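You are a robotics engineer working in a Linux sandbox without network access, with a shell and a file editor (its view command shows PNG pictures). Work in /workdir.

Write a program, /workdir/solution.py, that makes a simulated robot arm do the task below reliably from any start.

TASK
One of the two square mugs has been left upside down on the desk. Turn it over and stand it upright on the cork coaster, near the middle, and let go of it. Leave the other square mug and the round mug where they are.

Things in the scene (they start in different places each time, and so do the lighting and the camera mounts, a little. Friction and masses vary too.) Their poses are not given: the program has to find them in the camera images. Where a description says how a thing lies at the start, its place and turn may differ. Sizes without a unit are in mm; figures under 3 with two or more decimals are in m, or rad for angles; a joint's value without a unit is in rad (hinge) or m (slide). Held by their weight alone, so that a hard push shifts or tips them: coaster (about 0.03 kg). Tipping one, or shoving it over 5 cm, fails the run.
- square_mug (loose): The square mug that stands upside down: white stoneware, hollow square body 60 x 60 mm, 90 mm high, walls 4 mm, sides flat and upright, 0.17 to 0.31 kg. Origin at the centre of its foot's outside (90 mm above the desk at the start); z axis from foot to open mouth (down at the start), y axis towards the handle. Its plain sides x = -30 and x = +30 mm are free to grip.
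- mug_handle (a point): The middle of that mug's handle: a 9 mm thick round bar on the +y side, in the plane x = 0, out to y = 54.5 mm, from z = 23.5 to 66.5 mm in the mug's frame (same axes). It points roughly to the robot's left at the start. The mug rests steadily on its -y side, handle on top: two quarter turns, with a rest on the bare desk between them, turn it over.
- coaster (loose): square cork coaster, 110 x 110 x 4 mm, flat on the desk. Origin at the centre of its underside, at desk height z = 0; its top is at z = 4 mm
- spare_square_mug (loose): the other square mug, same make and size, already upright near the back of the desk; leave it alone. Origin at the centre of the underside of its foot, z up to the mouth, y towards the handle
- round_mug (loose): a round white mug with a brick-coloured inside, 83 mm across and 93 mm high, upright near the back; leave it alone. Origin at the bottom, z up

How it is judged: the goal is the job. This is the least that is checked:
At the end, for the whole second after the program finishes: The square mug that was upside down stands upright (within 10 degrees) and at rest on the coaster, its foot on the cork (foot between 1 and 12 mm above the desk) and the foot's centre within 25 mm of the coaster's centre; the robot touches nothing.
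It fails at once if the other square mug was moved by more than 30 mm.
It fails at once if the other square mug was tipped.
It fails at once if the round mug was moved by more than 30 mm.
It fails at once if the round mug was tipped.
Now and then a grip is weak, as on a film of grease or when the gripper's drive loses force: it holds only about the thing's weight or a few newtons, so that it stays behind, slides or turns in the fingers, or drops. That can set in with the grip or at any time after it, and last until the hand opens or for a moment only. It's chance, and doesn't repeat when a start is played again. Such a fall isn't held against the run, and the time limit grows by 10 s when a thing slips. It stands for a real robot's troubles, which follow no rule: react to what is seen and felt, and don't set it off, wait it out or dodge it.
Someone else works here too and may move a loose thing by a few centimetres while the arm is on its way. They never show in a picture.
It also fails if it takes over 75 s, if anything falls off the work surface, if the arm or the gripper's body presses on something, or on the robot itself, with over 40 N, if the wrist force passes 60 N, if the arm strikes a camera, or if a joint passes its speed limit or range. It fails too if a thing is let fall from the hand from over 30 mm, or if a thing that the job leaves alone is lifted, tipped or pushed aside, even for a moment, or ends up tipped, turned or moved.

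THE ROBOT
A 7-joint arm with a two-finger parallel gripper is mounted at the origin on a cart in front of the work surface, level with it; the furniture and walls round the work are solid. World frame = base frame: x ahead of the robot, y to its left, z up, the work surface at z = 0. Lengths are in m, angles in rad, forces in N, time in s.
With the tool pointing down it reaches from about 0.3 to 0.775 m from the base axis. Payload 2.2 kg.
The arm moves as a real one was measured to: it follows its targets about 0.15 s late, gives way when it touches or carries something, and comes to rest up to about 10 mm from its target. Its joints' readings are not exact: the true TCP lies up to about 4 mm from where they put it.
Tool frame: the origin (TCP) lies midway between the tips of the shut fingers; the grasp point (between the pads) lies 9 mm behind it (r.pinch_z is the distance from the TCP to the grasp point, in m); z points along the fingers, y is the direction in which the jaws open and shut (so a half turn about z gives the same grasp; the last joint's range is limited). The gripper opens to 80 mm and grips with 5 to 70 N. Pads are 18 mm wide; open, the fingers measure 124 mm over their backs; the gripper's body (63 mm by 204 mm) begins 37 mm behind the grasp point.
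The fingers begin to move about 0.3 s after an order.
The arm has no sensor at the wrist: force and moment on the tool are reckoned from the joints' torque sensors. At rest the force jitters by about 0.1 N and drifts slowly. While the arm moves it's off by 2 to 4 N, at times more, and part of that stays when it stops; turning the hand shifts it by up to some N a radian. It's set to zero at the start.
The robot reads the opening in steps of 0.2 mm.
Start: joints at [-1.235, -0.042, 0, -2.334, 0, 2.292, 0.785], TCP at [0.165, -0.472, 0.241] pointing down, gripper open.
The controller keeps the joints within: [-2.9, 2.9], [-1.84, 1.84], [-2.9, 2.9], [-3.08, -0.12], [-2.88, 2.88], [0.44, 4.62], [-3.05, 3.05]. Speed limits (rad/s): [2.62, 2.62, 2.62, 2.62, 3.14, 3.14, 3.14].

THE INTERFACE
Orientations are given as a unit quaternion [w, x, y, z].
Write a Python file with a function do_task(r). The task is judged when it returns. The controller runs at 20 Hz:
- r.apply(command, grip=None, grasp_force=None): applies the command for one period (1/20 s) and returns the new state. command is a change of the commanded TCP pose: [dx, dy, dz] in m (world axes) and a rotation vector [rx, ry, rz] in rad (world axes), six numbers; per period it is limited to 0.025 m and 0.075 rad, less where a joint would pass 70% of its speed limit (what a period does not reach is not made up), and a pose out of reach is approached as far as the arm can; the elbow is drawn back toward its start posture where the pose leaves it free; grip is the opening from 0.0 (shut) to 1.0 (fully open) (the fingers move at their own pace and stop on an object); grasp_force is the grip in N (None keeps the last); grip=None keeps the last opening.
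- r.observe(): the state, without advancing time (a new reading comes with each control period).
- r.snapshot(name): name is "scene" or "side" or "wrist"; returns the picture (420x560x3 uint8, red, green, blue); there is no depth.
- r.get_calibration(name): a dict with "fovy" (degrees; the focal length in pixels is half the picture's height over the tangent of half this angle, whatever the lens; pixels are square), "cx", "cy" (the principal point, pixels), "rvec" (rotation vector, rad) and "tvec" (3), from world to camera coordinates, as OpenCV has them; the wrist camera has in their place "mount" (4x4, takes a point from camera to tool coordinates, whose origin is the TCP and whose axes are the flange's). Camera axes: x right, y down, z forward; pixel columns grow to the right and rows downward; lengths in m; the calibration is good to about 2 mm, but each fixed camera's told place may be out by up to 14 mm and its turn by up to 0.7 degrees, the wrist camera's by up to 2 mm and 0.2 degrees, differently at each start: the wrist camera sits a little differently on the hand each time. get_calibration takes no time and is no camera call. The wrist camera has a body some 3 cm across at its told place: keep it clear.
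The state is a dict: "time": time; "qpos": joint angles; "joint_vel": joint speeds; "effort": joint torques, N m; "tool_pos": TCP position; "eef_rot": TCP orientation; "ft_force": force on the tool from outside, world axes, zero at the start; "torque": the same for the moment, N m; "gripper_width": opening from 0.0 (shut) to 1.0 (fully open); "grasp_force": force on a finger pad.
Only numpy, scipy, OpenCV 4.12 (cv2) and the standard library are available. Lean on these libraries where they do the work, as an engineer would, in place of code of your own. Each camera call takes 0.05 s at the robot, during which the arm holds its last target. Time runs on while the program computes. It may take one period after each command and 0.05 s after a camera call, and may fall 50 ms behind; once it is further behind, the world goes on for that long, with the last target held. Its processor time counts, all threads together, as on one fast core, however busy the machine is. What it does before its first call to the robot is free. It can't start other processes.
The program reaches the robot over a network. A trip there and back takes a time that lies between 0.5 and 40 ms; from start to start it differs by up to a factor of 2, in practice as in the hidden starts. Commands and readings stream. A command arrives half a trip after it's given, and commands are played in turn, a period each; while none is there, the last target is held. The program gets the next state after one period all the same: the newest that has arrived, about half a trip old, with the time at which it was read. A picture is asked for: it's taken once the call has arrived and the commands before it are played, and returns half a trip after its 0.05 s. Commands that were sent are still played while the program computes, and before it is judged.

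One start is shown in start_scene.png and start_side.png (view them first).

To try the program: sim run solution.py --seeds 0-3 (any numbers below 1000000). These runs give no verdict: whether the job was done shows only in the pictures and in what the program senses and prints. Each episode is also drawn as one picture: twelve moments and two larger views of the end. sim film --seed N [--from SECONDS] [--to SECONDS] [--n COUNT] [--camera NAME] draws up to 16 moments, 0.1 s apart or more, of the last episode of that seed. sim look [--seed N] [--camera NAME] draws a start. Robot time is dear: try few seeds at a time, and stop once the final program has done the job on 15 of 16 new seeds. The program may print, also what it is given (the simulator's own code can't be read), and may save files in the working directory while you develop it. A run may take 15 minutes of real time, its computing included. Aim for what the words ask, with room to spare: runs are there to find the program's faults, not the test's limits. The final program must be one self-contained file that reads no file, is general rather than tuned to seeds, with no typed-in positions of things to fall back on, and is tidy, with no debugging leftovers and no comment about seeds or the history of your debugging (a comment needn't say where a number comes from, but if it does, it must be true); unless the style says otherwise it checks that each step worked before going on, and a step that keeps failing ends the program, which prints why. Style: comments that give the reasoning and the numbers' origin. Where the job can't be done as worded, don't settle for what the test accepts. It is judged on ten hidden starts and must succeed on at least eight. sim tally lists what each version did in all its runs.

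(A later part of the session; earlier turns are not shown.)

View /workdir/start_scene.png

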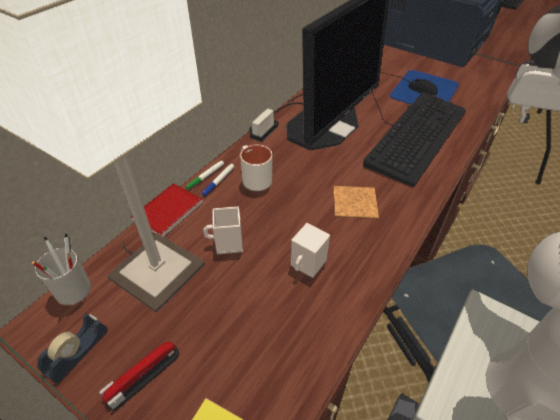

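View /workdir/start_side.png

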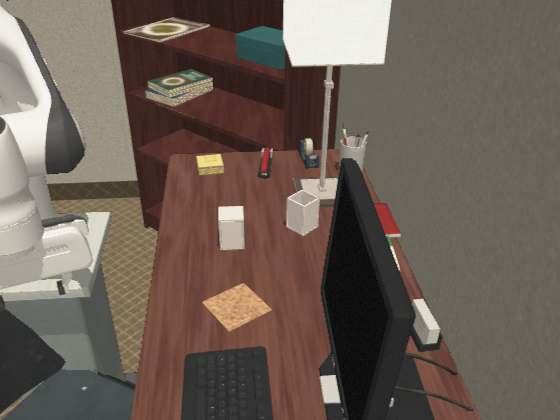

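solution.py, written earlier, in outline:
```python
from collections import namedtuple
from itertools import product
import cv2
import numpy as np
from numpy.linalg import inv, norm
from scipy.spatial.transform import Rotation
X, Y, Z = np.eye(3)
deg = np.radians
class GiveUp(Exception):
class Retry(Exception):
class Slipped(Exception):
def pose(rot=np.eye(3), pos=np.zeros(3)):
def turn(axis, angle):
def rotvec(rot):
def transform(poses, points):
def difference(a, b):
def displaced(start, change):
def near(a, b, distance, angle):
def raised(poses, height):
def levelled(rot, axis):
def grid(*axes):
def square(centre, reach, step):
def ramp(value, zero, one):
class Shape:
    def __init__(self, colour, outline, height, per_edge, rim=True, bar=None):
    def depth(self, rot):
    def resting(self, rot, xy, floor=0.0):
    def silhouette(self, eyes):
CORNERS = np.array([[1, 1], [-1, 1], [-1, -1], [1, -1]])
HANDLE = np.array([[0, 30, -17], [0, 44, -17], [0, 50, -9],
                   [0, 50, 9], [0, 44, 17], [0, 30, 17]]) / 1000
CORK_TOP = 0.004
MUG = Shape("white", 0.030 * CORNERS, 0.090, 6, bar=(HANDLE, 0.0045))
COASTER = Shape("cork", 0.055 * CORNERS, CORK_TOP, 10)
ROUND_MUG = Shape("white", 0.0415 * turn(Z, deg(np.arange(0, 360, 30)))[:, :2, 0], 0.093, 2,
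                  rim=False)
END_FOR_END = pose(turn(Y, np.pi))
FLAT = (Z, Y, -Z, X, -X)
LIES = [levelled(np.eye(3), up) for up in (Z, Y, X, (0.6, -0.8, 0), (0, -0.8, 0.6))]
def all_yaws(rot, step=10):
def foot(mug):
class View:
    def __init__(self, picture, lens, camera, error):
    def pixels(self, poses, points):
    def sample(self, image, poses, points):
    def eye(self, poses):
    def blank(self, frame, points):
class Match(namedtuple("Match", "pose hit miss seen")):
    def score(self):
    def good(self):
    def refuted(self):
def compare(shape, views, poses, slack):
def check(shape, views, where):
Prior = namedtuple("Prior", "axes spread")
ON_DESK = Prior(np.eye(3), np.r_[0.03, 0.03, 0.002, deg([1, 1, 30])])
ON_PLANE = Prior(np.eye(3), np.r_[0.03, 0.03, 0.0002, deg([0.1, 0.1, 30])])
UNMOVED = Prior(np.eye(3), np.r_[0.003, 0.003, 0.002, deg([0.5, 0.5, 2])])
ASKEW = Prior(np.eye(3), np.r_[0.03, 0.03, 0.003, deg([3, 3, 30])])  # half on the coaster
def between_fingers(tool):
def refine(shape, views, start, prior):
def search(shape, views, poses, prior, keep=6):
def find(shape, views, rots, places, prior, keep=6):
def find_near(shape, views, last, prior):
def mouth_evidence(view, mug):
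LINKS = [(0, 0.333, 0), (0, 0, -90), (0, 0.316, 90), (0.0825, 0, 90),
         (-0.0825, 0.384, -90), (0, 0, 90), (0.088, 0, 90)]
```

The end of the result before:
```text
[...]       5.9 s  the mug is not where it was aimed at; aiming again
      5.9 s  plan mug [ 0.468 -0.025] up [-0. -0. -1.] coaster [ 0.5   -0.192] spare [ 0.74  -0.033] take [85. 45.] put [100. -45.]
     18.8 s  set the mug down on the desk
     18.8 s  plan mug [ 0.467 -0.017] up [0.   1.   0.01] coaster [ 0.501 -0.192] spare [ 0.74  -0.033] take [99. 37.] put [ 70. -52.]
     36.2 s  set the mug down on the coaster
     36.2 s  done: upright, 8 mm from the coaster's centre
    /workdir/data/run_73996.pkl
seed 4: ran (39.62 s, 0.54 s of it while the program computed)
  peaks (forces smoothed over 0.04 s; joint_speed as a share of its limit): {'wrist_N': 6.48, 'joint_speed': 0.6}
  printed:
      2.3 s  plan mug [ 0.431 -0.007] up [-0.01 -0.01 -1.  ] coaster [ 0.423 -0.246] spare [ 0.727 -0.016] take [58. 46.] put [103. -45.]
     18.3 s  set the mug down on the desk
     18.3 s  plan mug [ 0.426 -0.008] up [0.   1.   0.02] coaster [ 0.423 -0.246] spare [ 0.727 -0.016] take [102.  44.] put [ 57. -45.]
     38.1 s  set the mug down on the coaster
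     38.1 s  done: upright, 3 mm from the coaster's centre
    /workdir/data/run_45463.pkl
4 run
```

```bash
cd /workdir; python3 dev/show.py 45463 | tail -6;python3 dev/show.py 58722 | tail -5; python3 dev/show.py 73996 | tail -5;python3 dev/show.py 73273 | grep -v "glance.*d 0.[0-9] [01]\.[0-9] low [12][0-9]"; ls pics | grep film
```

View /workdir/pics/m.png

```text
33.29 deliver w59.3 f50  C [ 421.2 -241.5    3.9] hit 182 miss 6 seen 198 d 5.1 1.9
33.69 glance w59.3 f50  M [ 420.5 -242.1   75.5] hit 393 miss 0 seen 555 d 0.2 0.1 low 29.9 tilt 1.1 ev 1.082
34.16 glance w59.3 f50  M [ 422.  -240.5   75.3] hit 393 miss 0 seen 555 d 0.2 0.0 low 29.6 tilt 1.4 ev 1.085
36.33 glance w59.3 f50  M [ 417.8 -240.9   46.1] hit 393 miss 0 seen 555 d 0.3 0.1 low 0.1 tilt 1.4 ev 1.080
38.09 update_mug w80.0 f0  M [ 416.7 -241.    44.3] hit 593 miss 0 seen 642 d 1.9 2.4 low -1.2 tilt 0.9 ev 0.980 C [ 418.1 -238.7   -0.8] hit 523 miss 50 seen 608 d 6.5 0.6
0.0 follow | 1.9 rest | 2.8 follow | 4.7 rest | 5.6 settle | 5.9 rest | 6.2 follow | 7.1 rest | 7.3 settle | 7.7 rest | 8.0 close | 8.7 follow | 9.2 rest | 9.8 follow | 14.1 rest | 14.5 settle | 15.0 rest | 15.2 lower | 16.5 rest | 16.7 open | 17.3 follow | 18.0 rest | 18.6 follow | 22.0 rest | 22.2 settle | 22.5 rest | 22.8 follow | 24.1 rest | 24.4 settle | 24.9 rest | 25.2 close | 25.9 follow | 26.4 rest | 26.9 follow | 30.6 rest | 30.9 follow | 32.8 rest | 33.5 follow | 34.0 rest | 34.4 settle | 34.7 rest | 35.0 lower | 36.2 rest | 36.4 open | 37.0 follow | 37.7 rest
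31.07 glance w59.3 f50  M [ 510.3 -233.2   74.3] hit 500 miss 0 seen 502 d 0.3 0.1 low 28.9 tilt 0.7 ev 0.636
31.13 deliver w59.3 f50  C [ 515.6 -234.7    2.3] hit 185 miss 4 seen 189 d 0.8 0.1
33.53 glance w59.3 f50  M [ 517.9 -235.2   46.8] hit 487 miss 0 seen 481 d 0.3 0.2 low 1.0 tilt 1.1 ev 0.649
35.30 update_mug w80.0 f0  M [ 517.4 -234.5   45. ] hit 567 miss 0 seen 598 d 1.2 2.1 low -0.3 tilt 0.6 ev 0.538 C [ 509.7 -230.6   -0.2] hit 436 miss 35 seen 487 d 5.1 0.5
0.0 follow | 1.9 rest | 2.9 follow | 5.5 rest | 5.9 settle | 6.3 rest | 6.6 follow | 7.5 rest | 7.9 settle | 8.4 rest | 8.7 close | 9.4 follow | 9.9 rest | 10.4 follow | 12.9 rest | 13.7 settle | 14.0 rest | 14.3 lower | 15.6 rest | 15.8 open | 16.4 follow | 17.1 rest | 17.6 follow | 20.3 rest | 20.7 settle | 21.1 rest | 21.4 follow | 22.7 rest | 23.0 settle | 23.5 rest | 23.8 close | 24.5 follow | 25.0 rest | 25.5 follow | 28.1 rest | 28.5 follow | 30.9 rest | 31.5 settle | 31.9 rest | 32.2 lower | 33.4 rest | 33.6 open | 34.2 follow | 34.9 rest
32.23 glance w59.3 f50  M [ 497.7 -189.1   74.8] hit 481 miss 0 seen 566 d 0.3 0.3 low 29.1 tilt 1.0 ev 0.840
32.29 deliver w59.3 f50  C [ 500.4 -191.8    1.7] hit 110 miss 0 seen 111 d 1.1 1.1
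34.48 glance w59.3 f50  M [ 502.6 -191.4   47.4] hit 480 miss 0 seen 565 d 0.3 0.4 low 1.9 tilt 0.8 ev 0.808
36.20 update_mug w80.0 f0  M [ 502. -191.   46.] hit 573 miss 0 seen 591 d 0.8 1.6 low 0.5 tilt 0.9 ev 0.680 C [ 495.  -187.1    0.3] hit 395 miss 31 seen 436 d 7.5 0.4
0.0 follow | 1.9 rest | 2.7 follow | 5.0 rest | 6.1 follow | 6.5 rest | 7.0 settle | 7.5 rest | 7.7 follow | 8.6 rest | 8.8 settle | 9.3 rest | 9.6 close | 10.3 follow | 10.8 rest | 11.2 follow | 14.4 rest | 15.0 settle | 15.4 rest | 15.7 lower | 17.0 rest | 17.2 open | 17.8 follow | 18.5 rest | 19.1 follow | 21.7 rest | 22.1 settle | 22.5 rest | 22.8 follow | 24.1 rest | 24.4 settle | 24.9 rest | 25.2 close | 25.9 follow | 26.4 rest | 26.9 follow | 30.0 rest | 30.4 follow | 31.8 rest | 32.6 settle | 32.9 rest | 33.2 lower | 34.3 rest | 34.5 open | 35.1 follow | 35.8 rest
2.16 survey w80.0 f0  M [678.9 -22.2  45.3] hit 411 miss 4 seen 527 d 2.5 5.7 low -0.2 tilt 0.7 ev 0.688 C [ 589.3 -226.4    2. ] hit 246 miss 0 seen 246 d 16.4 3.3
5.07 update_mug w80.0 f0  M [579.8  26.6  44.4] hit 565 miss 0 seen 667 d 5.0 0.6 low -1.2 tilt 0.9 ev 0.039
6.83 update_mug w80.0 f0  M [579.5  26.3  44.4] hit 633 miss 0 seen 683 d 17.5 9.9 low -0.9 tilt 0.5 ev 0.039
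8.84 grasp w80.0 f0  M [579.   26.9  43.7] hit 426 miss 0 seen 498 d 1.1 0.4 low -1.7 tilt 0.6 ev 0.038
9.56 grasp w59.3 f50  M [579.3  26.6  42.8] hit 370 miss 0 seen 442 d 1.0 0.1 low -2.6 tilt 0.6 ev 0.039
9.68 glance w59.3 f50  M [579.3  26.7  43.6] hit 374 miss 0 seen 447 d 0.8 0.1 low -1.9 tilt 0.6 ev 0.038
10.54 glance w59.3 f50  M [584.1  26.7  56.3] hit 370 miss 0 seen 499 d 2.1 0.2 low 10.0 tilt 1.9 ev 0.038
14.55 glance w59.3 f50  M [477.8  28.4  44.7] hit 373 miss 0 seen 447 d 0.8 0.1 low -1.4 tilt 2.0 ev 0.038
16.36 update_mug w80.0 f0  M [477.8  26.9  43.9] hit 614 miss 0 seen 642 d 2.7 1.8 low -1.5 tilt 0.5 ev 0.040 C [ 589.3 -226.3    1.9] hit 161 miss 0 seen 161 d 0.2 0.8
19.19 update_mug w80.0 f0  M [480.6  28.1  45.3] hit 515 miss 0 seen 541 d 5.4 28.7 low -0.0 tilt 0.5 ev 0.000
21.17 grasp w80.0 f0  M [478.8  27.7  44.2] hit 458 miss 0 seen 458 d 2.2 0.9 low -1.0 tilt 0.4 ev 0.000
21.88 grasp w59.3 f50  M [479.7  28.   44.5] hit 411 miss 0 seen 411 d 1.0 0.2 low -0.7 tilt 0.4 ev 0.000
22.00 glance w59.3 f50  M [479.7  27.9  44.5] hit 412 miss 0 seen 412 d 0.1 0.3 low -0.6 tilt 0.1 ev 0.000
23.78 glance w59.3 f50  M [486.9  28.3  66.9] hit 428 miss 0 seen 428 d 5.2 5.9 low 14.1 tilt 19.8 ev 0.000
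24.25 glance w59.3 f50  M [483.7  29.8  70.8] hit 425 miss 0 seen 425 d 4.9 5.0 low 16.5 tilt 38.3 ev 0.000
24.71 glance w59.3 f50  M [478.   26.9  71.7] hit 424 miss 0 seen 424 d 4.9 4.7 low 22.1 tilt 32.2 ev 0.000
25.18 glance w59.3 f50  M [474.   27.9  65.3] hit 424 miss 0 seen 424 d 4.9 4.9 low 25.4 tilt 13.9 ev 0.000
25.64 glance w59.3 f50  M [475.6  29.7  55.9] hit 423 miss 0 seen 423 d 4.9 4.6 low 24.7 tilt 1.5 ev 0.000
26.16 glance w59.3 f50  M [478.4  31.6  53.5] hit 423 miss 0 seen 423 d 4.9 4.6 low 21.4 tilt 2.6 ev 0.000
28.43 glance w59.3 f50  M [476.8  37.7  30.9] hit 423 miss 0 seen 423 d 4.9 4.7 low -4.6 tilt 7.2 ev 0.000
30.09 update_mug w80.0 f0  M [476.3  37.4  27.1] hit 557 miss 14 seen 572 d 19.8 3.0 low -6.3 tilt 4.2 ev 0.000 C [ 588.7 -226.2    2. ] hit 117 miss 5 seen 123 d 0.6 0.2
34.05 update_mug w80.0 f0  M [480.8  39.3  30. ] hit 592 miss 0 seen 676 d 28.6 10.8 low -0.5 tilt 0.5 ev 0.238
36.41 grasp w80.0 f0  M [479.4  39.3  29.1] hit 430 miss 0 seen 693 d 1.7 0.2 low -1.3 tilt 0.4 ev 0.387
37.12 grasp w59.3 f50  M [480.2  39.   29. ] hit 429 miss 0 seen 616 d 0.8 0.2 low -1.3 tilt 0.3 ev 0.389
37.23 glance w59.3 f50  M [480.2  39.   29.2] hit 428 miss 0 seen 550 d 0.1 0.3 low -0.9 tilt 0.1 ev 0.392
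39.50 glance w59.3 f50  M [484.4  34.4  72.8] hit 604 miss 0 seen 624 d 3.0 4.5 low 22.6 tilt 33.2 ev 0.881
39.97 glance w59.3 f50  M [478.4  28.7  77.3] hit 603 miss 0 seen 623 d 3.0 4.6 low 23.2 tilt 36.1 ev 0.973
40.43 glance w59.3 f50  M [475.4  29.9  74.8] hit 603 miss 0 seen 623 d 3.0 4.6 low 22.5 tilt 18.5 ev 0.943
40.89 glance w59.3 f50  M [477.7  31.7  68.2] hit 603 miss 0 seen 623 d 3.0 4.6 low 19.4 tilt 7.8 ev 0.848
41.41 glance w59.3 f50  M [480.   33.9  67.8] hit 603 miss 0 seen 623 d 3.0 4.6 low 19.9 tilt 6.0 ev 0.832
41.87 glance w59.3 f50  M [484.3  23.5  69.9] hit 602 miss 0 seen 622 d 3.0 4.6 low 22.3 tilt 5.1 ev 0.850
42.33 glance w59.3 f50  M [503.3 -20.2  68.4] hit 603 miss 0 seen 623 d 3.0 4.6 low 21.2 tilt 3.7 ev 1.042
42.80 glance w59.3 f50  M [529.3 -81.1  66. ] hit 575 miss 0 seen 622 d 3.0 4.7 low 18.9 tilt 3.6 ev 0.789
43.27 glance w59.3 f50  M [ 550.  -143.2   68.7] hit 603 miss 0 seen 623 d 3.1 4.6 low 21.7 tilt 4.0 ev 0.706
43.73 glance w59.3 f50  M [ 569.  -193.6   79.8] hit 603 miss 0 seen 623 d 3.1 4.6 low 32.4 tilt 3.8 ev 0.724
44.20 glance w59.3 f50  M [ 582.3 -220.2   76.5] hit 603 miss 0 seen 623 d 3.1 4.5 low 28.6 tilt 4.2 ev 0.727
44.97 glance w59.3 f50  M [ 582.1 -224.    74.2] hit 603 miss 0 seen 623 d 3.1 4.6 low 26.4 tilt 4.9 ev 0.728
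45.02 deliver w59.3 f50  C [ 589.3 -226.2    2.1] hit 184 miss 4 seen 188 d 0.6 0.2
47.52 glance w59.3 f50  M [ 588.1 -226.3   46.8] hit 603 miss 0 seen 623 d 3.2 4.6 low -0.6 tilt 4.3 ev 0.728
49.33 update_mug w80.0 f0  M [ 591.1 -226.1   44.6] hit 609 miss 0 seen 648 d 4.1 2.9 low -1.4 tilt 1.6 ev 0.622 C [ 588.4 -220.    -0.6] hit 473 miss 41 seen 529 d 3.2 0.8
0.1 follow | 1.9 rest | 2.8 follow | 4.0 rest | 4.4 settle | 4.9 rest | 5.3 follow | 5.7 rest | 6.1 settle | 6.6 rest | 6.9 follow | 7.8 rest | 8.1 settle | 8.6 rest | 8.9 close | 9.6 follow | 10.1 rest | 10.6 follow | 11.8 rest | 12.4 settle | 12.8 rest | 13.0 lower | 14.4 rest | 14.6 open | 15.2 follow | 15.9 rest | 16.7 follow | 18.1 rest | 18.5 settle | 18.9 rest | 19.3 follow | 20.2 rest | 20.4 settle | 20.9 rest | 21.2 close | 21.9 follow | 22.4 rest | 22.9 follow | 25.9 rest | 26.4 settle | 26.7 rest | 27.0 lower | 28.3 rest | 28.5 open | 29.1 follow | 29.8 rest | 30.4 follow | 33.0 rest | 33.4 settle | 33.8 rest | 34.1 follow | 35.4 rest | 35.7 settle | 36.2 rest | 36.5 close | 37.2 follow | 37.6 rest | 38.1 follow | 41.0 rest | 41.5 follow | 44.2 rest | 45.4 settle | 45.9 rest | 46.1 lower | 47.4 rest | 47.6 open | 48.2 follow | 48.9 rest
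film_11_20.png
film_11_21.png
film_11_22.png
film_11_23.png
film_12_0.png
film_16_1.png
film_16_2.png
film_16_3.png
film_16_4.png
film_2_0.png
film_7_10.png
film_7_11.png
film_7_12.png
film_7_13.png
film_7_14.png
```

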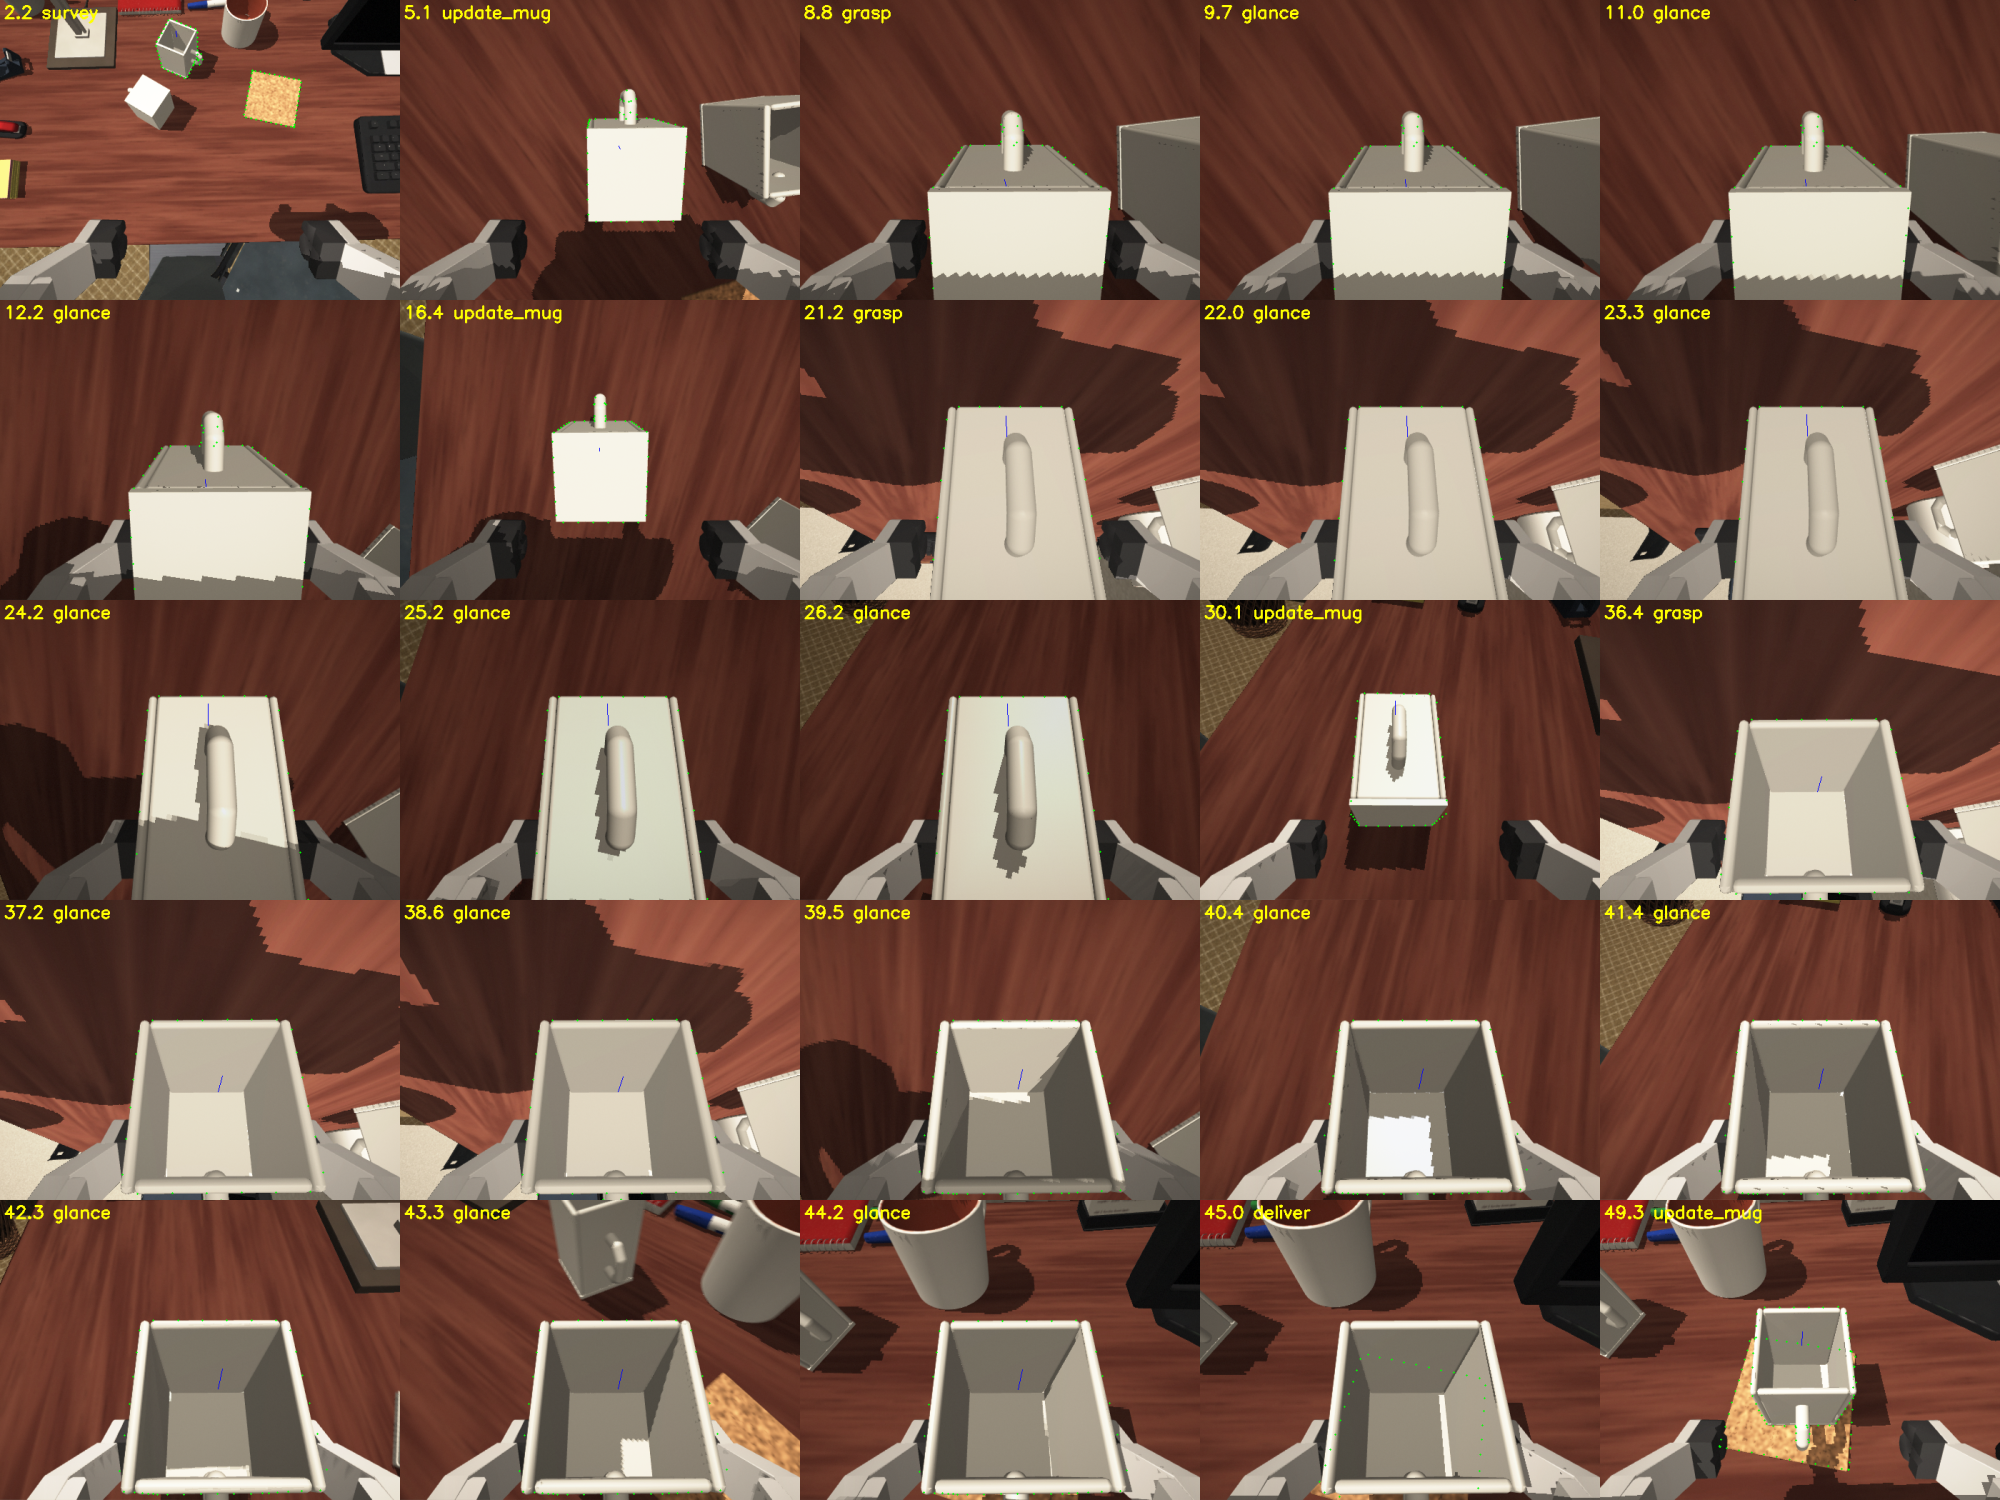

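```bash
cd /workdir; cat > dev/t7.py <<'E'
import sys,pickle;sys.path[:0]=['.','dev']
import solution as S;from solution import *
np.set_printoptions(precision=2,suppress=True,linewidth=200)
cal,log,shots=pickle.load(open('data/run_73273.pkl','rb'));o=[]
for t in (22.0,24.7):
    s=min((s for s in shots if s['cam']=='wrist'),key=lambda s:abs(s['state']['time']-t));v=View(s['im'],cal['wrist'],np.eye(4),0)
    for y in (180,280):
        w=v.maps['white'][y,:,0];x=150+np.argmax(w[150:]>.5);print(t,y,x);print(s['im'][y,x-6:x+7].T);print(w[x-6:x+7])
    o.append(cv2.resize(s['im'][130:330,170:400,::-1],None,fx=4,fy=4,interpolation=0))
cv2.imwrite('pics/m.png',np.hstack(o))
E
python3 dev/t7.py
```

View /workdir/pics/m.png

```text
22.0 180 206
[[ 57  59  59  61  61  64 105 199 201 207 211 214 210]
 [ 31  34  34  34  34  38  89 188 192 195 200 203 199]
 [ 26  28  27  28  27  30  77 170 171 176 180 183 181]]
[0. 0. 0. 0. 0. 0. 1. 1. 1. 1. 1. 1. 1.]
22.0 280 197
[[159 158 159 161 160 160 158 194 199 204 209 213 212]
 [ 90  89  90  90  90  92 135 185 189 193 198 201 202]
 [ 67  65  67  70  70  72 118 165 170 173 178 181 182]]
[0. 0. 0. 0. 0. 0. 1. 1. 1. 1. 1. 1. 1.]
24.7 180 205
[[ 67  69  69  71  68  76 155 185 199 211 220 222 221]
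 [ 34  34  35  35  33  49 146 174 188 200 211 220 218]
 [ 25  25  26  26  25  39 128 155 167 179 189 199 196]]
[0. 0. 0. 0. 0. 0. 1. 1. 1. 1. 1. 1. 1.]
24.7 280 196
[[ 69  70  72  75  79  82 128 179 191 204 214 219 221]
 [ 34  34  37  38  41  47 112 167 179 192 203 213 223]
 [ 26  25  27  29  31  37  97 149 159 173 182 192 205]]
[0. 0. 0. 0. 0. 0. 1. 1. 1. 1. 1. 1. 1.]
```

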